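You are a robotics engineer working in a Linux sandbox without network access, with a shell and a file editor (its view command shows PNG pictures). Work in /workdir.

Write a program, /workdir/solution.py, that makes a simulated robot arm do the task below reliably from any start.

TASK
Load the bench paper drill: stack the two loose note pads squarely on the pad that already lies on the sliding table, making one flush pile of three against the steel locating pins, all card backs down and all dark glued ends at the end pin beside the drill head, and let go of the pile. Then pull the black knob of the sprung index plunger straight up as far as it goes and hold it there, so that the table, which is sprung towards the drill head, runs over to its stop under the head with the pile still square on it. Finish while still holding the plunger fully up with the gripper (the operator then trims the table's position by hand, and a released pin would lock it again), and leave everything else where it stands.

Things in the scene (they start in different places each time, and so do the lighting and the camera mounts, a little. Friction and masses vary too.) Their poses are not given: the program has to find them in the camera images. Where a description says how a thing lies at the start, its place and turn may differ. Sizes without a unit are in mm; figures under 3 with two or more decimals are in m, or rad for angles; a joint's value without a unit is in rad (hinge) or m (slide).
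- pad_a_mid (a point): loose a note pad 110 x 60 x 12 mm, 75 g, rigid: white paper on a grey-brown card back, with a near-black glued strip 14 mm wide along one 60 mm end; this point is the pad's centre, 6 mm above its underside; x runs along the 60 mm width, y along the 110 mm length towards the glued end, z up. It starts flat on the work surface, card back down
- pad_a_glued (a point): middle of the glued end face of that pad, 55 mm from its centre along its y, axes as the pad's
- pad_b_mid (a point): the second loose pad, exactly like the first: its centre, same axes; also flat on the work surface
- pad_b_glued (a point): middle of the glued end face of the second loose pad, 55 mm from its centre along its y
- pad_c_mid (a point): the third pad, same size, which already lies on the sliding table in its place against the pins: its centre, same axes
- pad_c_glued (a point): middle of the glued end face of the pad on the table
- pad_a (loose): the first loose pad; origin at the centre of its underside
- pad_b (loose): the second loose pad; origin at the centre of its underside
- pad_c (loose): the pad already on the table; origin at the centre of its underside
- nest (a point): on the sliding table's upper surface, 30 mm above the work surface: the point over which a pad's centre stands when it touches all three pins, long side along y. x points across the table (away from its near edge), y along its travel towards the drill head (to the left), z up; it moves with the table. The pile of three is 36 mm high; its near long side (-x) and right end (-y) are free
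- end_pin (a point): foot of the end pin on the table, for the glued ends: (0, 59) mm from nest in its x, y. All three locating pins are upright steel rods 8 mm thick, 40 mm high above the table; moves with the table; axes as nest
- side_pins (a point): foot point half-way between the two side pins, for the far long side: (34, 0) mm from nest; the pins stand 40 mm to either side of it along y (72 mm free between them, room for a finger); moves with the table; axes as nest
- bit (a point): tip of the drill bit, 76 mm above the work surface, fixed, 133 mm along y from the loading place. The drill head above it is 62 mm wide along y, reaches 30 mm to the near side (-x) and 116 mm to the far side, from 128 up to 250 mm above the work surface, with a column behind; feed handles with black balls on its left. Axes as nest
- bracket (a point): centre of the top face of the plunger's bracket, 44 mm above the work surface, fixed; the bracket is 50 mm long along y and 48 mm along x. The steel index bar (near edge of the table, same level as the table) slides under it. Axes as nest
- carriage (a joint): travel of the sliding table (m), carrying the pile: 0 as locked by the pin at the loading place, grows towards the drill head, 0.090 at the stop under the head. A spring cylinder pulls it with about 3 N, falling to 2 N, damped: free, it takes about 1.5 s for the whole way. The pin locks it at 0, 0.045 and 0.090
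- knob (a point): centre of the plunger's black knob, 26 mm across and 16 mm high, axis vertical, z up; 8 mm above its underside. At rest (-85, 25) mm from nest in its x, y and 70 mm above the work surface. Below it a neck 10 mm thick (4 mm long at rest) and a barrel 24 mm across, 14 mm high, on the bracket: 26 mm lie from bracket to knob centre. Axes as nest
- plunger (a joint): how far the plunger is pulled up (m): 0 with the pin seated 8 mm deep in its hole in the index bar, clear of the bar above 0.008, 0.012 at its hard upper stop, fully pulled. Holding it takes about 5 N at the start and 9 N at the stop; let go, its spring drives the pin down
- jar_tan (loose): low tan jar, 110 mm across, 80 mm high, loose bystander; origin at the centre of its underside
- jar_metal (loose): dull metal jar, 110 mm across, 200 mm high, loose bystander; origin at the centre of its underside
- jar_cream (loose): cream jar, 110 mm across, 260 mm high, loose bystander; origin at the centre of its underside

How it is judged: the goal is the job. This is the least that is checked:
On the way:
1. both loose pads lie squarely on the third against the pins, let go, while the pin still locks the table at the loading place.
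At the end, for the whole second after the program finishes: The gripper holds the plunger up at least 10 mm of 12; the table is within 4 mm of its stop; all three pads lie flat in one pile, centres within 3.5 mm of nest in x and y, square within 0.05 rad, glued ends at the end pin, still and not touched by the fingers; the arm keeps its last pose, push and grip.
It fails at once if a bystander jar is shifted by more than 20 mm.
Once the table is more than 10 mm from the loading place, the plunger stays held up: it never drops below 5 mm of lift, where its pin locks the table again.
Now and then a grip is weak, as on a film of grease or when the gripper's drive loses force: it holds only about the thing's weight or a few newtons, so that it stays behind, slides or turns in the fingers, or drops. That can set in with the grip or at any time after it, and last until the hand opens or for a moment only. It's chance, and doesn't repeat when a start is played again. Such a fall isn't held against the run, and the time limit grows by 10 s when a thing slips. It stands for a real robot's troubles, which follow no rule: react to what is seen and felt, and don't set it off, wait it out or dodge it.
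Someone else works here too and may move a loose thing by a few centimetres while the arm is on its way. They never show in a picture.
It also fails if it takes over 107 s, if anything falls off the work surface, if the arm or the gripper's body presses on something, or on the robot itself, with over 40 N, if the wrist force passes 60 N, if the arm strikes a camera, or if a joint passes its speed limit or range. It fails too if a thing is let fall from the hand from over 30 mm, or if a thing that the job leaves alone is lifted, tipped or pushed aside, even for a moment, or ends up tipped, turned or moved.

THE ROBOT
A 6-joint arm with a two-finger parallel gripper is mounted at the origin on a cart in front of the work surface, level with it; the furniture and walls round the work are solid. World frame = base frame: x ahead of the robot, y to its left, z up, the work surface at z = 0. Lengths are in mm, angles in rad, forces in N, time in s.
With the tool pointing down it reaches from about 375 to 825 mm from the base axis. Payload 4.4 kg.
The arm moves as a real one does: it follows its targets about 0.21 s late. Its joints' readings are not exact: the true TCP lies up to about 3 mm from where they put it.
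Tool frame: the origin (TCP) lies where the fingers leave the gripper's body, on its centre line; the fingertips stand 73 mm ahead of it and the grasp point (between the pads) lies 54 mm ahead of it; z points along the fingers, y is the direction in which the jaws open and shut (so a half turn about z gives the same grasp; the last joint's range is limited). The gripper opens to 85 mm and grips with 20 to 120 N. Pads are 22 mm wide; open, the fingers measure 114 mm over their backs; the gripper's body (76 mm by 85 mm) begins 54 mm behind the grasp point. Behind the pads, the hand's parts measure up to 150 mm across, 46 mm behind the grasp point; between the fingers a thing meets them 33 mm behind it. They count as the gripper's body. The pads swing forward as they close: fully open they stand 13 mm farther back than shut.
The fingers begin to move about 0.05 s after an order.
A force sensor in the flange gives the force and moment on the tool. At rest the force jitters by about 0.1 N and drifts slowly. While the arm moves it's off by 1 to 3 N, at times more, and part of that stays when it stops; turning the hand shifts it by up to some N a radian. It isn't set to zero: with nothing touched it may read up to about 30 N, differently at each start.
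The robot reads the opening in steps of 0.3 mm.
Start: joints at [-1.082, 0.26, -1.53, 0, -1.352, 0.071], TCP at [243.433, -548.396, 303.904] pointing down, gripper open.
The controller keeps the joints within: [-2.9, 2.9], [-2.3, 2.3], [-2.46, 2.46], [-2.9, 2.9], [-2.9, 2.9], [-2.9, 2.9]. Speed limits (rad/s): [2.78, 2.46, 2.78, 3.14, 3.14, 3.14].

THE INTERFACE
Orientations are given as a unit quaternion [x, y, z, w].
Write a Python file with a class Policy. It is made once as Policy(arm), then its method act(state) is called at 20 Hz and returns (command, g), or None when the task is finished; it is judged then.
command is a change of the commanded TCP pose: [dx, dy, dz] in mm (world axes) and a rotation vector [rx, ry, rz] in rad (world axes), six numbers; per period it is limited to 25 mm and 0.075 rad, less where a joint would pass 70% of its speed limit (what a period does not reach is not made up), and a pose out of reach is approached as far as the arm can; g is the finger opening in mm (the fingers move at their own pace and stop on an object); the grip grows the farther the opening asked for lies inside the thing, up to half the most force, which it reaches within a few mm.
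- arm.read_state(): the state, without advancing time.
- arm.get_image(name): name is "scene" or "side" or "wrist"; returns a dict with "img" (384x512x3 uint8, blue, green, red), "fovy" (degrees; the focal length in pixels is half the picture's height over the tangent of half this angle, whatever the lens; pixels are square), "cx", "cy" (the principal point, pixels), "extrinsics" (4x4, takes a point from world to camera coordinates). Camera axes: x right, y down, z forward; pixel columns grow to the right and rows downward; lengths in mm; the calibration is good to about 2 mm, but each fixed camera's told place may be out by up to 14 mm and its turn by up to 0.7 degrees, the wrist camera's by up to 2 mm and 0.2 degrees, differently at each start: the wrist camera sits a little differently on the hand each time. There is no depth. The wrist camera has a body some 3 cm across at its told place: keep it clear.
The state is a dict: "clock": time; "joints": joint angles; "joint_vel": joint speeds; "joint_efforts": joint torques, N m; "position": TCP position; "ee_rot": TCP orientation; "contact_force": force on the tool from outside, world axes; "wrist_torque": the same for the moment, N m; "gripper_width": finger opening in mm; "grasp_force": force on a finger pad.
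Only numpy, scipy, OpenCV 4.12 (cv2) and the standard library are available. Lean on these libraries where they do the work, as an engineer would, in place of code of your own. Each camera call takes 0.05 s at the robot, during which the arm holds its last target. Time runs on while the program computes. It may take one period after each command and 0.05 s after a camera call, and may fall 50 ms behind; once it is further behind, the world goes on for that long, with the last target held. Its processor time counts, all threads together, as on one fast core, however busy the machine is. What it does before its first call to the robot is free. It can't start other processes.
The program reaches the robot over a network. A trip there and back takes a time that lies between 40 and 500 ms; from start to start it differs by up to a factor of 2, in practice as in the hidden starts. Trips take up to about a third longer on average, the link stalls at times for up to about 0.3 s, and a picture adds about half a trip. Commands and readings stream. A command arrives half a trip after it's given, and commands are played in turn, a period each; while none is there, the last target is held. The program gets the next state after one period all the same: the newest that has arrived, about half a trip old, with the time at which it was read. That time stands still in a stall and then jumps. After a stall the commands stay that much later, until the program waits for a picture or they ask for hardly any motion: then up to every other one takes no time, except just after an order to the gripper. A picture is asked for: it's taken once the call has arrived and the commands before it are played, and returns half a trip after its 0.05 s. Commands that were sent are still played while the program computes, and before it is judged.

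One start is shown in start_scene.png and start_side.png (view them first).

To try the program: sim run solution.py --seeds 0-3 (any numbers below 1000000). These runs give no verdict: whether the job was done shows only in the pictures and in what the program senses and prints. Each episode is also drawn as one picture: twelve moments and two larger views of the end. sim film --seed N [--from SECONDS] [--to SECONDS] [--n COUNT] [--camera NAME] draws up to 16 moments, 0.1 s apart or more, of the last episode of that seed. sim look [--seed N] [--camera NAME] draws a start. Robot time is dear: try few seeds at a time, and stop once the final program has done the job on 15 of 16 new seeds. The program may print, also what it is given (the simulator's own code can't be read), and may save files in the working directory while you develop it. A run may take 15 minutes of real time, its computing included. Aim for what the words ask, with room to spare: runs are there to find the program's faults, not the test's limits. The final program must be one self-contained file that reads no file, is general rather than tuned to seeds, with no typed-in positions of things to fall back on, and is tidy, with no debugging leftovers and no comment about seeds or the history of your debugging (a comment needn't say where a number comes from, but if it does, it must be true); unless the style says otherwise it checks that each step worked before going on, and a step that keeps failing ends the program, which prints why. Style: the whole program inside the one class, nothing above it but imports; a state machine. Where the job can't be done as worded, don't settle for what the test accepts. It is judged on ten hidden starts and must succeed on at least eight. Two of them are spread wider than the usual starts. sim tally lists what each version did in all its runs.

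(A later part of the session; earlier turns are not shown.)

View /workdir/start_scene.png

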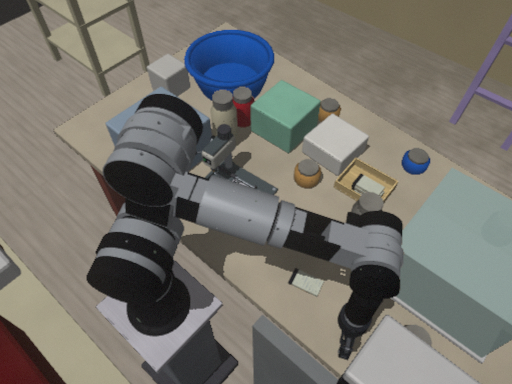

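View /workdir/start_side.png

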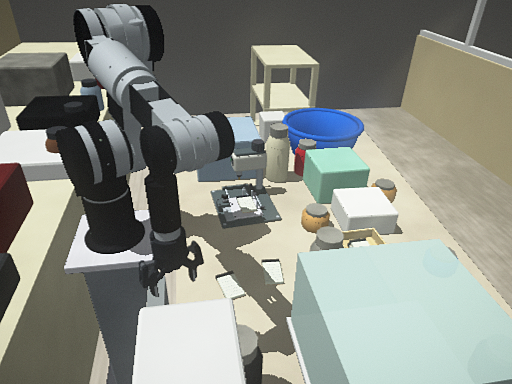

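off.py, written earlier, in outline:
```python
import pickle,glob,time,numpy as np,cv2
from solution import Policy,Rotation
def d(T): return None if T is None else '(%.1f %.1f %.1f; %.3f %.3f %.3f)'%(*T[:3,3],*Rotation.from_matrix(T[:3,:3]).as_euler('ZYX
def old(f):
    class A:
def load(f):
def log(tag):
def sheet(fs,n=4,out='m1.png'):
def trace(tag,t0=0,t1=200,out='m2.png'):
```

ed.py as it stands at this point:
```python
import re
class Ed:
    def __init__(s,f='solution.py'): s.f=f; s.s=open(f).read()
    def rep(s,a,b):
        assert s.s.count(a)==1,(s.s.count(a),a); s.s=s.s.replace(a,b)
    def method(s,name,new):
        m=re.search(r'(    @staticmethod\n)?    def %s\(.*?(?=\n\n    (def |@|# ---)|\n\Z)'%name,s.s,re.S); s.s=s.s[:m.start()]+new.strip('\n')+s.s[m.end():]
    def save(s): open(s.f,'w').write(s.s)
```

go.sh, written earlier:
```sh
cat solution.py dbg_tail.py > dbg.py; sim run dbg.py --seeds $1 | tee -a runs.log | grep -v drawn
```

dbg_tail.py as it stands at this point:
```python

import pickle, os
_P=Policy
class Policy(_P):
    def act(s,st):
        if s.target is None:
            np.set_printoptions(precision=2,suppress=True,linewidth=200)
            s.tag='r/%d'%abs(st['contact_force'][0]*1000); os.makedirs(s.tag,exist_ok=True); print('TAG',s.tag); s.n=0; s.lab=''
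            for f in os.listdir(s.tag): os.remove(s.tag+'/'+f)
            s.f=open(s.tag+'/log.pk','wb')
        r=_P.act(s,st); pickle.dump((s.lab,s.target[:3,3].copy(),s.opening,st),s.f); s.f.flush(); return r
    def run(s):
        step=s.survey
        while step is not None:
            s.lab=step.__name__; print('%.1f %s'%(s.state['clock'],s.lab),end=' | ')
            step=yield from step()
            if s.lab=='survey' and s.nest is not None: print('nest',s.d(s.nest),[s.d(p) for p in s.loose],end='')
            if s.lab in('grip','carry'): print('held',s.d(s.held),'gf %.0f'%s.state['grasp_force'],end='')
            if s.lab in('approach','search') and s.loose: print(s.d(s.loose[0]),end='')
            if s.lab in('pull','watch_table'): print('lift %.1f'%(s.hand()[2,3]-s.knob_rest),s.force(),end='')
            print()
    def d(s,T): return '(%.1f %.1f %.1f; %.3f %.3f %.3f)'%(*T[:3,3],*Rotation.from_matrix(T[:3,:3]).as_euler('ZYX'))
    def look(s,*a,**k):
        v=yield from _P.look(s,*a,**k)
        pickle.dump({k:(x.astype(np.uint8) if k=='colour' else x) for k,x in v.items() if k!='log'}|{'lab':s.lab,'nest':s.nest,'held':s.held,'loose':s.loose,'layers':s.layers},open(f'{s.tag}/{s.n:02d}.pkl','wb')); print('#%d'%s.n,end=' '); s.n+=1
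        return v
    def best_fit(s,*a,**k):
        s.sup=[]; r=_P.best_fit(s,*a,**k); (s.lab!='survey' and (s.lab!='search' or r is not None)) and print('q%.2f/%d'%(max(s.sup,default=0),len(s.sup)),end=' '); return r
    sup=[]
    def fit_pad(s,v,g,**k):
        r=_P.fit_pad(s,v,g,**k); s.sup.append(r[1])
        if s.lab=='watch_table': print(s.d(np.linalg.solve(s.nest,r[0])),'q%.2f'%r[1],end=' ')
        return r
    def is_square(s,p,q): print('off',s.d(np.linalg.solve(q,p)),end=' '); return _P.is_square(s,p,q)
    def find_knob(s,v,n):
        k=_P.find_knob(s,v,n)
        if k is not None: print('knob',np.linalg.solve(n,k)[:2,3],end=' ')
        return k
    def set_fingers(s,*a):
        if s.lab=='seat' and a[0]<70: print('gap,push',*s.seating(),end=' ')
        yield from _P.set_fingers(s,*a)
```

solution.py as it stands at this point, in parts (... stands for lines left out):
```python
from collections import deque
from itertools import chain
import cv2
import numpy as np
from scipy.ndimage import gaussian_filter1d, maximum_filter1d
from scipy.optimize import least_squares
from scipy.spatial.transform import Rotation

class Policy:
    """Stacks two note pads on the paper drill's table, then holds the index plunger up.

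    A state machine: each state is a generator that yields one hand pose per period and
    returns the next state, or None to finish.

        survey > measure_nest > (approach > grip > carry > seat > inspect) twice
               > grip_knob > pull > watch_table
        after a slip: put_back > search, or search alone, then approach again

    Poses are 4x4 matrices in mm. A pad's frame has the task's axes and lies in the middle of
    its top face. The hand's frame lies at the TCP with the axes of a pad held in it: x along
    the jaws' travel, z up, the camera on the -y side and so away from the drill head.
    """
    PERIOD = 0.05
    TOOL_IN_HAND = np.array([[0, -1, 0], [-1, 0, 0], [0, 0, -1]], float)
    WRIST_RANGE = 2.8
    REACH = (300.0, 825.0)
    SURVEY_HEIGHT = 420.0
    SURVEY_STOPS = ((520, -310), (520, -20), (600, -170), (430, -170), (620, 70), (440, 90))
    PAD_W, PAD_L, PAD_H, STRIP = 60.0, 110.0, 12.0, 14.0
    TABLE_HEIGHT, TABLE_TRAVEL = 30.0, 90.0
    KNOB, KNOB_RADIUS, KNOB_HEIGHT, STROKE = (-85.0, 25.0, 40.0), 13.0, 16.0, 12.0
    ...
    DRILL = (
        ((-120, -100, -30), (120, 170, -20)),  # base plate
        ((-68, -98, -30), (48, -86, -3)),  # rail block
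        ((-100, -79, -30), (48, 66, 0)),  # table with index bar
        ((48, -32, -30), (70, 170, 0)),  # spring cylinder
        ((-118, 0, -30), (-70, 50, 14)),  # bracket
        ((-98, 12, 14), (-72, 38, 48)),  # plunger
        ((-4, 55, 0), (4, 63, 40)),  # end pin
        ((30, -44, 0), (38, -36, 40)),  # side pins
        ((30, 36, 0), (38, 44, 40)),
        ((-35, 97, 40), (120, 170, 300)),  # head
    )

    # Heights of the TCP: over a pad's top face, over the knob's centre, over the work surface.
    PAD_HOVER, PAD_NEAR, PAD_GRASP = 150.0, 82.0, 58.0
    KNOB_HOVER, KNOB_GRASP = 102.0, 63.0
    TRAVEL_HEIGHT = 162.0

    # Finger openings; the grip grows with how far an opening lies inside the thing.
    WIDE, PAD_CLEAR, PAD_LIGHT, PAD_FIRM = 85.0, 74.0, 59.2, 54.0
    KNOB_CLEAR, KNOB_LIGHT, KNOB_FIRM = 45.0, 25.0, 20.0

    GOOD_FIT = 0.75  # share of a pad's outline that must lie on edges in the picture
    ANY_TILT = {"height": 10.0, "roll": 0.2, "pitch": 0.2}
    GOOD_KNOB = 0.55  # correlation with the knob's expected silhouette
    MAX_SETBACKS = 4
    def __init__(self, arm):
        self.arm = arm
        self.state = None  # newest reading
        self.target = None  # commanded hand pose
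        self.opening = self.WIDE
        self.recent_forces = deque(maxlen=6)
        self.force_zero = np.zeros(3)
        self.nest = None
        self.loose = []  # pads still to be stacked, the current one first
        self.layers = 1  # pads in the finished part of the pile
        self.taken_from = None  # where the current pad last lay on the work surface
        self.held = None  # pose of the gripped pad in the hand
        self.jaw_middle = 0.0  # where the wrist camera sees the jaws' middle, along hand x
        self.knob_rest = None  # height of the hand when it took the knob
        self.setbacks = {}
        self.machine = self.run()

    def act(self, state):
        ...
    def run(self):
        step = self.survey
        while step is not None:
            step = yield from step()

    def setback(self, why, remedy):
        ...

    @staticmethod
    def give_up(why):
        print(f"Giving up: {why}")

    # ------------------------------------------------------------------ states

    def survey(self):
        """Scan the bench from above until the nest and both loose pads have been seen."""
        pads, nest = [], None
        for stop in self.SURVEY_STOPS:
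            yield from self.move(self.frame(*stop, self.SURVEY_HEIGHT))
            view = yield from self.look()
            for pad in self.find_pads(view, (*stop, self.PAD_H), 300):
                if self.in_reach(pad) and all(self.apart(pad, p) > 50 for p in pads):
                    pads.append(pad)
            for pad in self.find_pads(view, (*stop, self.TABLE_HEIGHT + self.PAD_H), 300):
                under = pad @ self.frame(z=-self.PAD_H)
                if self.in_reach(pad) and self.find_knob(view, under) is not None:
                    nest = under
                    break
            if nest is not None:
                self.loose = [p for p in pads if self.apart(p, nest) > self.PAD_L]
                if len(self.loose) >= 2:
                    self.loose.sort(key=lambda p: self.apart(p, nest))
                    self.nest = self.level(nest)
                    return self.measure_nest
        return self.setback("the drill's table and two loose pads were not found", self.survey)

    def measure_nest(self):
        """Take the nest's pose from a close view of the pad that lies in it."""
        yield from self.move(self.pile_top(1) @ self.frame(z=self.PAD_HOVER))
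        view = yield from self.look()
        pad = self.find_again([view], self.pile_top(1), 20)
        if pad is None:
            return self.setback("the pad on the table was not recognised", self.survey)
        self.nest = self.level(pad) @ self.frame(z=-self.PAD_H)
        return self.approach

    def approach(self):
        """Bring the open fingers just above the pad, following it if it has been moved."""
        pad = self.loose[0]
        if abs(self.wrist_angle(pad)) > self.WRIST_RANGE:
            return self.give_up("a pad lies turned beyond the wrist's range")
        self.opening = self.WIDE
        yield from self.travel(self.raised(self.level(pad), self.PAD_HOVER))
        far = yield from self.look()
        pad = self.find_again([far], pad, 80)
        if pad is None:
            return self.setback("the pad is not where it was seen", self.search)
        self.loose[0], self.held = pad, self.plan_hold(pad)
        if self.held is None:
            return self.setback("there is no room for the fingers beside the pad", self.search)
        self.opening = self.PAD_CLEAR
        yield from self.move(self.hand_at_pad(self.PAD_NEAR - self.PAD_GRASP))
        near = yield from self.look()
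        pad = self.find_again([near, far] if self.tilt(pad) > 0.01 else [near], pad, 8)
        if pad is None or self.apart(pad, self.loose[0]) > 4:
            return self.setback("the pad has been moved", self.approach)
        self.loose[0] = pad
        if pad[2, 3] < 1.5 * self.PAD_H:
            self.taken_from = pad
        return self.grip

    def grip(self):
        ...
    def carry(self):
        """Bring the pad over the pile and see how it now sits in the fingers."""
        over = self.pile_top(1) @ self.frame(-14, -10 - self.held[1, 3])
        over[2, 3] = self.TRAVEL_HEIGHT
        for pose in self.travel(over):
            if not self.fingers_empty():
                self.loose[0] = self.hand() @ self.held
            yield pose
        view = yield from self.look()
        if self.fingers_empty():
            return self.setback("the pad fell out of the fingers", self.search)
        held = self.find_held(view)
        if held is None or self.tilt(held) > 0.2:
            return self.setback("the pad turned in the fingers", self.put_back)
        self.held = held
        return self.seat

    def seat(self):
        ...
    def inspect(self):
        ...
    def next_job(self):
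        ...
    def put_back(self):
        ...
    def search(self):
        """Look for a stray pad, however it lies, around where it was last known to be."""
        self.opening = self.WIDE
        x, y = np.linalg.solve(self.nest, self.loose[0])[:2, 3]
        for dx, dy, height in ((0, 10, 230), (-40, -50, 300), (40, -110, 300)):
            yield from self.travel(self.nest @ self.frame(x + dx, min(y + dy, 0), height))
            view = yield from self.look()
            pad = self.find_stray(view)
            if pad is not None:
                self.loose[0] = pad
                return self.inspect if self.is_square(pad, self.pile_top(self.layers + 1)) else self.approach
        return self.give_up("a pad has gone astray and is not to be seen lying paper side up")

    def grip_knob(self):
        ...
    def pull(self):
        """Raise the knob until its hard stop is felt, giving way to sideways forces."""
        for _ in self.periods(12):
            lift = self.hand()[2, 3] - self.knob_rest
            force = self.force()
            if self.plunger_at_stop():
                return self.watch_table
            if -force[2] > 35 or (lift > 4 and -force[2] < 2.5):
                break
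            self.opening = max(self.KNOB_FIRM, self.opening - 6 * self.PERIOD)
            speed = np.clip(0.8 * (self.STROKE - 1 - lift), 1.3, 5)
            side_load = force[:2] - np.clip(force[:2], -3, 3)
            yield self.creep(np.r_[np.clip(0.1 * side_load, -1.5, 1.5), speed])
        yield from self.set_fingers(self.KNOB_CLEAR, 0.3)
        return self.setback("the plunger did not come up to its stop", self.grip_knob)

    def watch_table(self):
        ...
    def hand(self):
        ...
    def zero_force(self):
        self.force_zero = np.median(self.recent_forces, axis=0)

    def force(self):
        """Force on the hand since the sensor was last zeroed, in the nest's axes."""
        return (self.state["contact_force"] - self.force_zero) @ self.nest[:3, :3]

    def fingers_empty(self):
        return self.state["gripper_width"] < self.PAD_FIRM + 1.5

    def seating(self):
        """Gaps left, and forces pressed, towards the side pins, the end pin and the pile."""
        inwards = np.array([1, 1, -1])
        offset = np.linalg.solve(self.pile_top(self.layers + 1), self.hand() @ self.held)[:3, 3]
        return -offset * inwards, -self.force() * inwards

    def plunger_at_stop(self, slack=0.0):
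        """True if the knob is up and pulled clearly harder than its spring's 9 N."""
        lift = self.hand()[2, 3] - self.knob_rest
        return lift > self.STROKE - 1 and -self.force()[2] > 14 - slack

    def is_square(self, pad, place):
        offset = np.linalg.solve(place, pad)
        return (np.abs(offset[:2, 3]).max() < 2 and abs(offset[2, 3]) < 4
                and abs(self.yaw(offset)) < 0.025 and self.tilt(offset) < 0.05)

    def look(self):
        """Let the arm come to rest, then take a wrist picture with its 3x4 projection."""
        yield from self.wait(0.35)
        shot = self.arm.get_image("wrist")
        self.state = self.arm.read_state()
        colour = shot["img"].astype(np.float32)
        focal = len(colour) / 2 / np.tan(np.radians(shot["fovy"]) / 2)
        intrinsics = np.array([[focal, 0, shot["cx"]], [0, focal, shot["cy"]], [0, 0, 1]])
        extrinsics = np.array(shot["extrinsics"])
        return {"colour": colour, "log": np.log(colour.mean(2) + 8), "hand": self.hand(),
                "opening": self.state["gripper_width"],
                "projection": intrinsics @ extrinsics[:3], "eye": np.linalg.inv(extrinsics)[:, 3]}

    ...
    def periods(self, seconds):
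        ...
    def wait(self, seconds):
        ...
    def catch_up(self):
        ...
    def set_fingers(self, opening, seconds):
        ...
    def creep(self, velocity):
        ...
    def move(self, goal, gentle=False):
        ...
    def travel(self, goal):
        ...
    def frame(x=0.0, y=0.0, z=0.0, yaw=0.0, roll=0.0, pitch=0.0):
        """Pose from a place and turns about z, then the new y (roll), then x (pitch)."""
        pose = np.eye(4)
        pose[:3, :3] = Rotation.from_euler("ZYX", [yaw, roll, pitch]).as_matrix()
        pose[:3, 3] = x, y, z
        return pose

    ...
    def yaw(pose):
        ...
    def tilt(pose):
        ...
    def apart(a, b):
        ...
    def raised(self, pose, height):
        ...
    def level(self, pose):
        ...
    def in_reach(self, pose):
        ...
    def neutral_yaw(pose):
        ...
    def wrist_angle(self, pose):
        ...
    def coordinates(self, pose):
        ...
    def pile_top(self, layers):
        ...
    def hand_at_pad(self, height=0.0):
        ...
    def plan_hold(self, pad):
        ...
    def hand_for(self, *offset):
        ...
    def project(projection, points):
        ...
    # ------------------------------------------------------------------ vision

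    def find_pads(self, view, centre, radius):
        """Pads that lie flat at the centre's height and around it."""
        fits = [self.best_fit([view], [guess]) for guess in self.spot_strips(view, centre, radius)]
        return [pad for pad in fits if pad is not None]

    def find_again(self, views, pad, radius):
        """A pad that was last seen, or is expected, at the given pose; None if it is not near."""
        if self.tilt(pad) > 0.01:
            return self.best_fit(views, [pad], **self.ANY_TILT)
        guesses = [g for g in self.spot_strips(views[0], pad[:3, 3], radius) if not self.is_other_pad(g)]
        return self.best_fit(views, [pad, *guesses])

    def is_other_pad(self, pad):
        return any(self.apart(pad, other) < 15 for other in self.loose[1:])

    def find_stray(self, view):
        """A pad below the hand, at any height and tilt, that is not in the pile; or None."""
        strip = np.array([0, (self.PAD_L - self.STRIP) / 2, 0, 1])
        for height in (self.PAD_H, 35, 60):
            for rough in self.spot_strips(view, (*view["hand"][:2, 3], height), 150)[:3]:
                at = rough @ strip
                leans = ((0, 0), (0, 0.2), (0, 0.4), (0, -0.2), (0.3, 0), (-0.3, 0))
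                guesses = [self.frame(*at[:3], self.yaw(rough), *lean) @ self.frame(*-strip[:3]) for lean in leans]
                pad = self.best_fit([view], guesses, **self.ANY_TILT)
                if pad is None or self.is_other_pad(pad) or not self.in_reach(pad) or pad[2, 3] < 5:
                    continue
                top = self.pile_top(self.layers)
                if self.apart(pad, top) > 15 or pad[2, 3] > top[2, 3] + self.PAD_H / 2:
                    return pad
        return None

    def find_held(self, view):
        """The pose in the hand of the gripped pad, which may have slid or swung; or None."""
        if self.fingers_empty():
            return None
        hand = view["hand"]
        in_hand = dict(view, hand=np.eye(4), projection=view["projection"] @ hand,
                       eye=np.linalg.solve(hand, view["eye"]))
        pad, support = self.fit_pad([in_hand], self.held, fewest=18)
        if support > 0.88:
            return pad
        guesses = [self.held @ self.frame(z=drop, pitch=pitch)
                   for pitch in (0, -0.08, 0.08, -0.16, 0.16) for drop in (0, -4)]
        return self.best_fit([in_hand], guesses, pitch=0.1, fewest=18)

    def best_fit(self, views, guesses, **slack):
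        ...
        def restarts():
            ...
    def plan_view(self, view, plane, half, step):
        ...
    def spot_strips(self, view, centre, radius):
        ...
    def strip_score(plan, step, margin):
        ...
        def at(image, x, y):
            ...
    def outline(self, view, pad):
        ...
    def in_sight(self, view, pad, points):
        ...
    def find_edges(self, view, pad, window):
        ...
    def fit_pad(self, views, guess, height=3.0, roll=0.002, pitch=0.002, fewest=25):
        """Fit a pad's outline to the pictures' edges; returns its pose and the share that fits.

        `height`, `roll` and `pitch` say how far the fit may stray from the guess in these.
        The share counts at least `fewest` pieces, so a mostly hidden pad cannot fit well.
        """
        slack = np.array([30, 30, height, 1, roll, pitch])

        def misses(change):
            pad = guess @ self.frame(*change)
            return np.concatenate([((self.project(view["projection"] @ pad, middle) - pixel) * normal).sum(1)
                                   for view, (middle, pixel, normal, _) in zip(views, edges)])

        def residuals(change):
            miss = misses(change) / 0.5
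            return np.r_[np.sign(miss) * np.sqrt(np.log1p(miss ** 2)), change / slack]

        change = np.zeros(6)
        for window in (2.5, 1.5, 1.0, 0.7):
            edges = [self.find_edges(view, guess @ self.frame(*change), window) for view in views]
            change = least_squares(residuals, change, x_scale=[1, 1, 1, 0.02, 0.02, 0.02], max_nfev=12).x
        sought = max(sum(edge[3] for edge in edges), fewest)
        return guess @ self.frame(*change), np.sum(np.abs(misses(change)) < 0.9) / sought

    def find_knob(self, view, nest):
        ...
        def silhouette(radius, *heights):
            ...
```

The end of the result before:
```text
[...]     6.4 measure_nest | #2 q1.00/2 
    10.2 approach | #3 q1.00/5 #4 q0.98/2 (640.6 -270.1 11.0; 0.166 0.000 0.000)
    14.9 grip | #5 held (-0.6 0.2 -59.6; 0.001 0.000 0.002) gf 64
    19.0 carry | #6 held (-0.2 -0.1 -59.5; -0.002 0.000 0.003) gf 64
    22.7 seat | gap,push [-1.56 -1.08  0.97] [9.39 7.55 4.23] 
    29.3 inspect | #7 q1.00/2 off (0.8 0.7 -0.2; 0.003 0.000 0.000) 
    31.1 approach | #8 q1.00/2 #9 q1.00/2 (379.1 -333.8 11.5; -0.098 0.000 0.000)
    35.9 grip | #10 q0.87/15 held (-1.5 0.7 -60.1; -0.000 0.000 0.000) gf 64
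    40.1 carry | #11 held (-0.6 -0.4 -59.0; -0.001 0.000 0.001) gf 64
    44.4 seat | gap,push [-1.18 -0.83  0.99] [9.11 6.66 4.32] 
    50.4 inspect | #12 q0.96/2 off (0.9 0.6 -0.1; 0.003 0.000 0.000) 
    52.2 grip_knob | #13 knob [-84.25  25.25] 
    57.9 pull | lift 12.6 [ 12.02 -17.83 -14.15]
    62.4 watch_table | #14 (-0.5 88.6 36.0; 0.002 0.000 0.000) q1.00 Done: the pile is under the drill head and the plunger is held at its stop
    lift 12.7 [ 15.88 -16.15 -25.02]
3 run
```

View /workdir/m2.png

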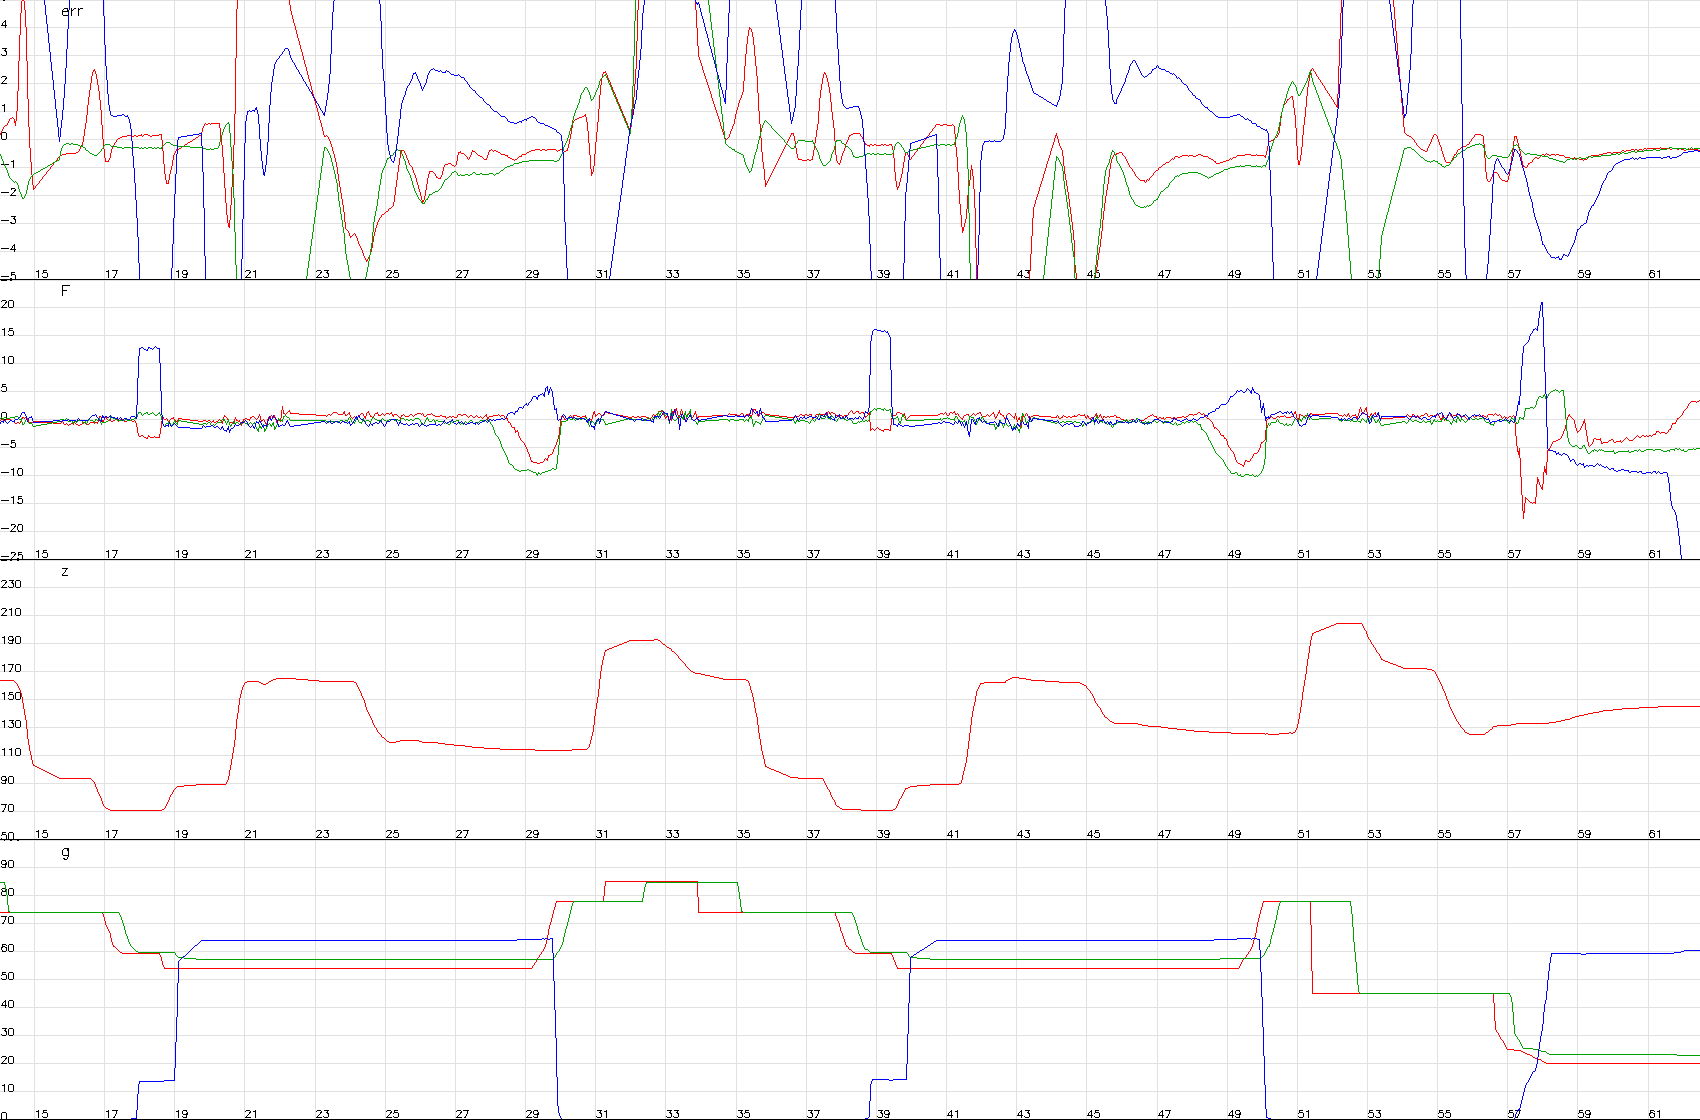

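```bash
cd /workdir; python3 -c "
from off import *
sheet([f'r/4021/{n:02d}.pkl' for n in range(4,12)])
for l in log(4021)[::4]:
  s=l[3]
  if 17<s['clock']<24: print(l[0],'%.1f %.1f %.1f %.1f'%(s['clock'],l[2],s['gripper_width'],s['grasp_force']),s['position'])
for t in (970,304): print(sorted({round(l[3]['gripper_width'],1) for l in log(t) if l[0]=='carry'}))
trace(304,55,66)"
```

View /workdir/m1.png

View /workdir/m2.png

```text
grip 17.1 60.3 74.0 0.0 [ 403.14 -219.54   71.65]
grip 17.3 59.2 68.0 0.0 [ 403.56 -219.03   71.65]
grip 17.5 59.2 61.2 0.0 [ 403.49 -218.58   71.17]
grip 17.7 59.2 59.5 13.5 [ 403.36 -218.54   70.89]
grip 17.9 59.2 59.5 13.5 [ 403.34 -218.51   70.88]
grip 18.1 59.2 59.5 13.5 [ 403.31 -218.52   70.85]
grip 18.3 57.5 59.5 13.6 [ 403.05 -218.42   71.64]
grip 18.5 54.0 59.5 13.6 [ 401.91 -217.92   78.5 ]
grip 18.7 54.0 59.5 13.6 [ 402.98 -218.36   87.28]
carry 19.5 54.0 57.3 63.9 [ 403.26 -218.5    89.24]
carry 19.7 54.0 57.3 63.9 [ 403.65 -218.66   89.52]
carry 19.9 54.0 57.3 63.9 [ 403.64 -218.66   89.49]
carry 20.1 54.0 57.3 63.9 [ 401.25 -217.63   89.91]
carry 20.3 54.0 57.3 63.9 [ 400.62 -217.37  105.05]
carry 20.5 54.0 56.2 62.8 [ 404.69 -219.13  140.97]
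carry 20.7 54.0 55.1 63.3 [ 405.42 -219.46  160.84]
carry 20.9 54.0 55.1 63.1 [ 403.88 -217.84  162.11]
carry 21.1 54.0 55.1 63.1 [ 410.11 -209.61  163.54]
carry 21.3 54.0 55.1 63.1 [ 428.94 -183.84  163.58]
carry 21.5 54.0 55.1 63.1 [ 457.46 -144.17  163.48]
carry 21.7 54.0 55.1 63.1 [489.86 -99.12 163.53]
carry 21.9 54.0 55.1 63.1 [520.25 -56.11 162.57]
carry 22.1 54.0 55.1 63.1 [541.91 -25.57 161.78]
search 22.9 85.0 55.1 63.1 [554.46  -9.2  162.92]
search 23.1 85.0 55.1 63.1 [554.21  -8.8  162.18]
search 23.3 85.0 65.8 0.0 [554.27  -8.75 162.26]
search 23.5 85.0 84.9 0.0 [553.92  -8.79 162.36]
search 23.7 85.0 84.9 0.0 [546.53 -20.67 168.03]
search 23.9 85.0 84.9 0.0 [524.81 -48.89 182.43]
[57.3, 57.9]
[57.6, 58.4, 59.5]
```

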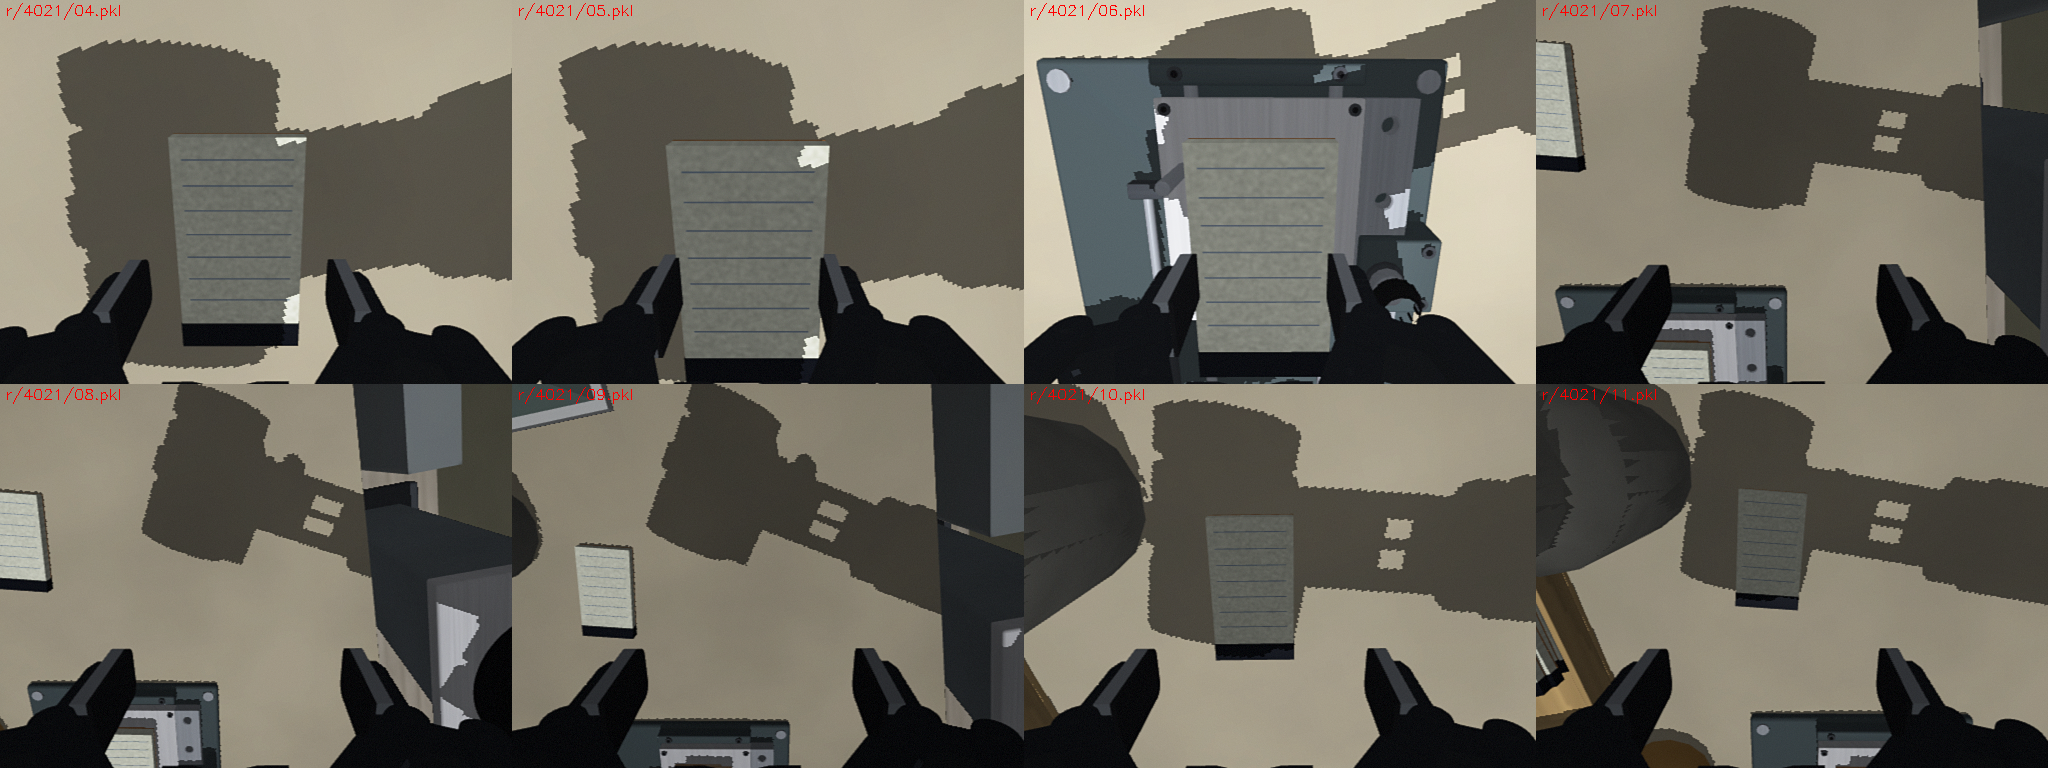

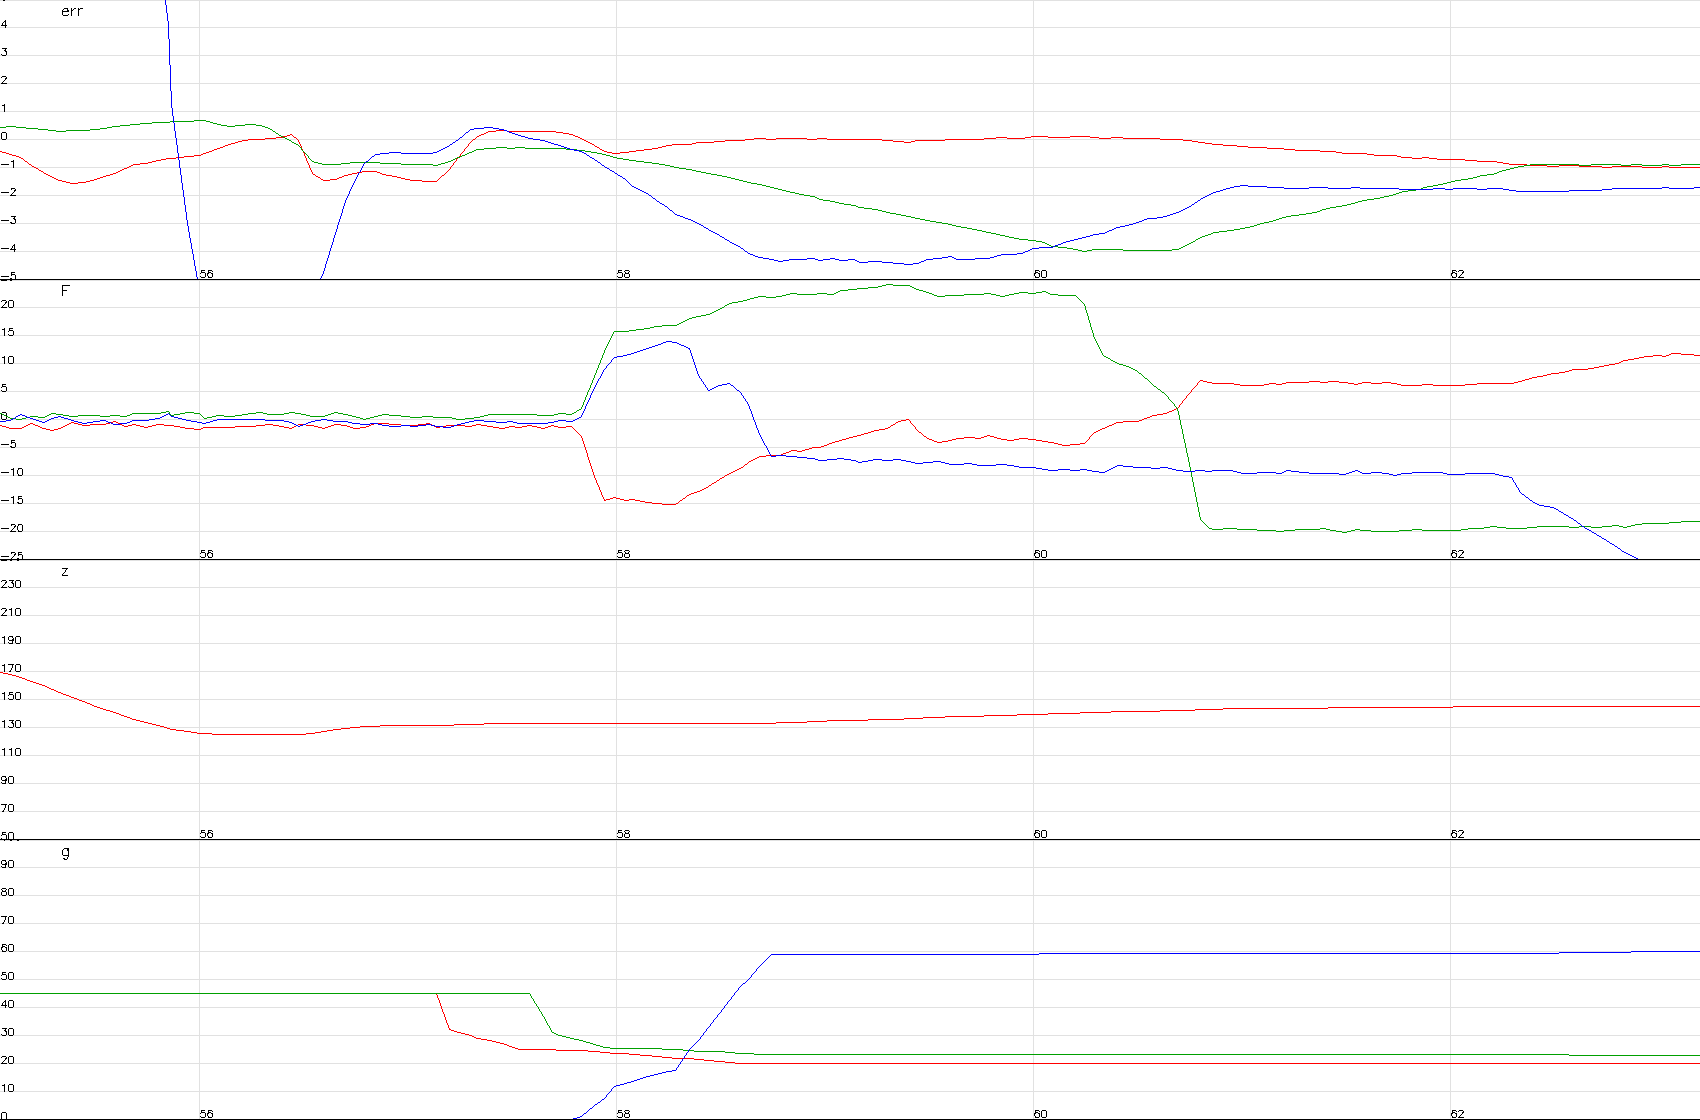

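```bash
cd /workdir; python3 - <<'E'
from ed import Ed
e=Ed()
e.rep('150.0, 82.0, 58.0','150.0, 82.0, 56.5')
e.rep('59.2, 54.0','59.2, 57.5')
e.method('fingers_empty','''
    def fingers_empty(self):
        return self.state["gripper_width"] < self.PAD_W - 0.5 and self.state["grasp_force"] < 1
''')
e.rep('''        step = self.survey
''','''        step = self.calibrate
''')
e.rep('''    def survey(self):''','''    def calibrate(self):
        """With the arm still at rest, note where the wrist camera sits on the hand."""
        extrinsics = np.array(self.arm.get_image("wrist")["extrinsics"])
        yield self.target
        self.hand_in_camera = extrinsics @ self.hand()
        return self.survey

    def survey(self):''')
e.rep('''        self.nest = None
''','''        self.hand_in_camera = None
        self.nest = None
''')
e.rep('''        return {"colour": colour, "log": np.log(colour.mean(2) + 8), "hand": self.hand(),
                "opening": self.state["gripper_width"],
                "projection": intrinsics @ extrinsics[:3], "eye": np.linalg.inv(extrinsics)[:, 3]}''','''        camera = np.linalg.inv(extrinsics)
        return {"colour": colour, "log": np.log(colour.mean(2) + 8),
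                "projection": intrinsics @ extrinsics[:3], "eye": camera[:, 3],
                "hand": camera @ self.hand_in_camera, "opening": self.state["gripper_width"]}''')
e.rep("survey > measure_nest >","calibrate > survey > measure_nest >")
e.rep("               > grip_knob","                  > grip_knob")
e.rep('''            speed = np.clip(0.8 * (self.STROKE - 1 - lift), 1.3, 5)
            side_load = force[:2] - np.clip(force[:2], -3, 3)
            yield self.creep(np.r_[np.clip(0.1 * side_load, -1.5, 1.5), speed])''','''            speed = np.clip(0.8 * (self.STROKE - 0.3 - lift), 0.8, 5)
            side_load = force[0] - np.clip(force[0], -5, 5)
            yield self.creep([np.clip(0.06 * side_load, -1, 1), 0, speed])''')
e.rep("giving way to sideways forces","giving way along the jaws' travel")
e.rep("> 14 - slack","> 13.5 - slack")
e.method('is_square','''
    def is_square(self, pad, place):
        """True if the pad lies flat in its place, with hardly any gap to the pins."""
        offset = np.linalg.solve(place, pad)
        return (offset[:2, 3].min() > -1.5 and np.abs(offset[:3, 3]).max() < 3.5
                and abs(self.yaw(offset)) < 0.025 and self.tilt(offset) < 0.05)
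''')
e.rep('''        pose = np.eye(4)
        pose[:3, :3] = Rotation.from_euler("ZYX", [yaw, roll, pitch]).as_matrix()
''','''        about_x, about_y, about_z = (cv2.Rodrigues(turn)[0] for turn in np.eye(3) * [pitch, roll, yaw])
        pose = np.eye(4)
        pose[:3, :3] = about_z @ about_y @ about_x
''')
e.rep('''        for dx, dy, height in ((0, 10, 230), (-40, -50, 300), (40, -110, 300)):
            yield from self.travel(self.nest @ self.frame(x + dx, min(y + dy, 0), height))
''','''        for place in ((x, min(y + 10, 0), 200), (x / 2, min(y / 2, -40), 290), (0, -10, 250)):
            yield from self.travel(self.nest @ self.frame(*place))
''')
e.method('find_again','''
    def find_again(self, views, pad, radius):
        """A pad that was last seen, or is expected, at the given pose; None if it is not near."""
        if self.tilt(pad) > 0.01:
            return self.best_fit(views, [pad], **self.ANY_TILT)
        guesses = self.spot_strips(views[0], pad[:3, 3], radius)
        return self.best_fit(views, [pad, *(g for g in guesses if not self.is_other_pad(views[0], g))])
''')
e.method('is_other_pad','''
    def is_other_pad(self, view, pad):
        """True for the top of the pile and for the loose pad whose turn is still to come."""
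        top = self.pile_top(self.layers)
        if self.apart(pad, top) < 8 and pad[2, 3] < top[2, 3] + self.PAD_H / 2:
            return True
        pixels = self.project(view["projection"], np.array([pad, *self.loose[1:]])[:, :3, 3])
        return bool((np.linalg.norm(pixels[1:] - pixels[0], axis=1) < 25).any())
''')
e.rep('''                if pad is None or self.is_other_pad(pad) or not self.in_reach(pad) or pad[2, 3] < 5:
                    continue
                top = self.pile_top(self.layers)
                if self.apart(pad, top) > 15 or pad[2, 3] > top[2, 3] + self.PAD_H / 2:
''','''                if pad is not None and pad[2, 3] > 5 and self.in_reach(pad) and not self.is_other_pad(view, pad):
''')
e.rep('''        pad = self.find_again([far], pad, 80)
''','''        pad = self.find_again([far], pad, 80)
        if pad is None or self.is_other_pad(far, pad):
            pad = self.find_stray(far)
''')
e.rep("for drop in (0, -4)]","for drop in (0, -5)]")
e.rep('''            miss = misses(change) / 0.5
''','''            miss = misses(change) / 0.5
''')
e.rep("x_scale=[1, 1, 1, 0.02, 0.02, 0.02], max_nfev=12).x","x_scale=scale, ftol=1e-3, max_nfev=12).x")
e.rep('''roll, pitch])

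        def misses''','''roll, pitch])
        scale = np.array([1, 1, 1, 0.02, 0.02, 0.02])

        def misses''')
e.save()
e=Ed('dbg_tail.py'); e.rep('step=s.survey','step=s.calibrate'); e.save()
E
bash go.sh 3-6
```

```text
seed 3: ran (71.28 s, 3.51 s of it while the program computed)
  peaks (forces smoothed over 0.04 s; joint_speed as a share of its limit): {'wrist_N': 25.33, 'joint_speed': 0.32}; upsets: ['pad_a was moved 25 mm at 16.0 s']
  printed:
    TAG r/3539
    0.0 calibrate | 
    0.5 survey | #0 #1 knob [-83.5   27.25] #2 knob [-85.25  28.25] nest (570.7 81.6 31.5; 0.023 0.000 0.000) ['(626.2 -268.9 21.4; 0.402 0.000 0.000)', '(499.7 -333.7 15.3; 0.397 0.000 0.000)']
    10.6 measure_nest | #3 q0.98/2 
    14.7 approach | #4 q1.00/3 #5 q1.00/2 (615.2 -243.8 12.4; 0.403 0.000 0.000)
    19.8 grip | #6 held (-0.4 0.3 -57.7; -0.000 0.000 0.001) gf 45
    24.0 carry | #7 held (-0.4 0.3 -57.7; -0.000 0.000 0.002) gf 45
    27.7 seat | gap,push [-1.46 -1.53  0.51] [13.74  7.44  4.08] 
    34.6 inspect | #8 q0.98/2 off (1.1 0.8 -0.3; 0.002 0.000 0.000) 
    36.6 approach | #9 q1.00/2 #10 q1.00/2 (499.9 -334.9 12.5; 0.397 0.000 0.000)
    41.8 grip | #11 held (-0.3 0.3 -57.7; -0.001 0.000 0.001) gf 45
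    46.0 carry | #12 held (-0.3 0.2 -57.4; 0.001 -0.000 0.000) gf 45
    49.9 seat | gap,push [-1.56 -1.37  0.56] [12.7   7.21  4.17] 
    56.4 inspect | #13 q0.98/2 off (1.0 0.9 -0.5; 0.003 0.000 0.000) 
    58.4 grip_knob | #14 knob [-84.    25.75] 
    64.2 pull | lift 12.5 [  5.48   8.19 -13.61]
    68.3 watch_table | #15 (-0.4 88.8 36.0; -0.001 0.000 0.000) q1.00 Done: the pile is under the drill head and the plunger is held at its stop
    lift 12.6 [  8.66   8.35 -22.97]
seed 4: ran (66.09 s, 3.44 s of it while the program computed)
  peaks (forces smoothed over 0.04 s; joint_speed as a share of its limit): {'wrist_N': 25.11, 'joint_speed': 0.39}
  printed:
    TAG r/9044
    0.0 calibrate | 
    0.5 survey | #0 #1 knob [-85.5  26. ] nest (503.3 57.4 30.7; -0.179 0.000 0.000) ['(686.2 -103.7 10.1; -0.317 0.000 0.000)', '(553.7 -230.9 10.5; 0.452 0.000 0.000)']
    7.0 measure_nest | #2 q0.94/2 
    10.7 approach | #3 q1.00/2 #4 q1.00/2 (687.4 -102.4 9.5; -0.317 0.000 0.000)
    15.2 grip | #5 held (-0.3 -0.3 -57.0; 0.000 0.000 0.001) gf 51
    19.4 carry | #6 q0.89/15 held (-0.3 -0.3 -57.0; -0.000 0.000 0.000) gf 51
    22.9 seat | gap,push [-0.95 -1.1   0.9 ] [9.8  5.23 4.27] 
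    29.5 inspect | #7 q0.94/4 off (0.5 0.8 -0.3; 0.002 0.000 0.000) 
    31.3 approach | #8 q1.00/2 #9 q1.00/2 (552.9 -231.1 9.9; 0.453 0.000 0.000)
    36.0 grip | #10 q0.91/14 held (-0.3 0.5 -57.5; 0.003 0.000 0.000) gf 50
    40.2 carry | #11 q0.86/15 held (-0.3 0.5 -57.5; 0.001 0.000 0.000) gf 50
    44.0 seat | gap,push [-1.01 -1.39  0.83] [8.29 7.96 4.15] 
    50.5 inspect | #12 q1.00/2 off (0.6 0.7 -0.0; 0.000 0.000 0.000) 
    52.5 grip_knob | #13 knob [-84.5   25.75] 
    58.4 pull | lift 12.5 [  8.27  -3.64 -13.83]
    63.2 watch_table | #14 (-0.2 89.0 36.0; -0.000 0.000 0.000) q1.00 Done: the pile is under the drill head and the plunger is held at its stop
    lift 12.5 [ 11.94  -2.44 -21.67]
seed 5: ran (66.93 s, 3.17 s of it while the program computed)
  peaks (forces smoothed over 0.04 s; joint_speed as a share of its limit): {'wrist_N': 22.41, 'joint_speed': 0.31}
  printed:
    TAG r/1494
    0.0 calibrate | 
    0.4 survey | #0 #1 knob [-84.    28.25] nest (601.8 119.6 28.5; -0.088 0.000 0.000) ['(556.4 -117.5 9.5; 0.016 0.000 0.000)', '(366.1 -304.2 12.2; 0.118 0.000 0.000)']
    6.6 measure_nest | #2 q0.82/7 
    10.2 approach | #3 q1.00/2 #4 q1.00/2 (554.2 -117.6 10.6; 0.018 0.000 0.000)
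    14.7 grip | #5 held (-0.7 0.3 -57.8; -0.005 -0.000 0.001) gf 49
    18.7 carry | #6 q0.92/11 held (-0.8 0.3 -57.8; -0.004 0.000 0.000) gf 49
    21.9 seat | gap,push [-1.22 -2.73  0.37] [7.44 1.61 2.88] 
    30.2 inspect | #7 q0.96/2 off (0.6 2.6 -3.0; 0.001 0.000 0.000) 
    31.9 approach | #8 q1.00/2 #9 q0.98/2 (366.0 -305.4 10.9; 0.116 0.000 0.000)
    36.6 grip | #10 held (-0.7 0.4 -57.9; -0.002 0.000 0.002) gf 48
    40.6 carry | #11 q0.84/15 held (-0.9 0.3 -57.8; -0.001 0.000 0.000) gf 48
    44.5 seat | gap,push [-1.25 -2.68  0.37] [8.45 1.87 2.13] 
    52.5 inspect | #12 q0.78/8 off (1.3 -0.6 2.2; 0.001 0.000 0.000) 
    54.2 grip_knob | #13 knob [-84.25  26.5 ] 
    59.5 pull | lift 12.5 [  6.05   4.27 -14.08]
    64.3 watch_table | #14 (1.9 88.8 36.0; -0.005 -0.000 0.000) q1.00 Done: the pile is under the drill head and the plunger is held at its stop
    lift 12.6 [  8.19   5.21 -19.51]
seed 6: ran (64.02 s, 3.16 s of it while the program computed)
  peaks (forces smoothed over 0.04 s; joint_speed as a share of its limit): {'wrist_N': 22.53, 'joint_speed': 0.43}
  printed:
    TAG r/3637
    0.0 calibrate | 
    0.4 survey | #0 #1 knob [-85.  28.] nest (558.0 133.6 31.5; -0.052 0.000 0.000) ['(598.3 -78.0 15.1; 0.691 0.000 0.000)', '(420.9 -259.2 13.5; -0.118 0.000 0.000)']
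    6.8 measure_nest | #2 q0.94/2 
    10.6 approach | #3 q1.00/4 #4 q1.00/2 (596.5 -77.4 13.2; 0.693 0.000 0.000)
    14.8 grip | #5 held (-0.9 -0.1 -57.6; -0.000 0.001 0.002) gf 44
    19.0 carry | #6 q0.86/15 held (-0.8 -0.1 -57.7; -0.000 0.000 0.000) gf 44
    22.2 seat | gap,push [-0.74 -1.2   0.95] [10.91  6.78  4.52] 
    28.6 inspect | #7 q0.96/2 off (0.4 0.7 -0.5; -0.001 0.000 0.000) 
    30.4 approach | #8 q1.00/2 #9 q1.00/2 (420.4 -260.0 13.2; -0.117 0.000 0.000)
    35.2 grip | #10 held (-1.0 0.3 -57.3; 0.001 0.000 0.002) gf 44
    39.3 carry | #11 q0.91/12 held (-0.7 0.2 -57.0; 0.000 0.000 0.000) gf 44
    43.0 seat | gap,push [-0.82 -1.11  0.95] [10.14  7.15  4.96] 
    49.4 inspect | #12 q0.94/3 off (0.4 0.7 -0.4; -0.002 0.000 0.000) 
    51.3 grip_knob | #13 knob [-84.5  26. ] 
    56.7 pull | lift 12.5 [  3.38   6.42 -13.51]
    61.2 watch_table | #14 (-0.4 88.8 36.0; -0.002 0.000 0.000) q1.00 Done: the pile is under the drill head and the plunger is held at its stop
    lift 12.6 [  5.33   7.51 -21.61]
4 run
```

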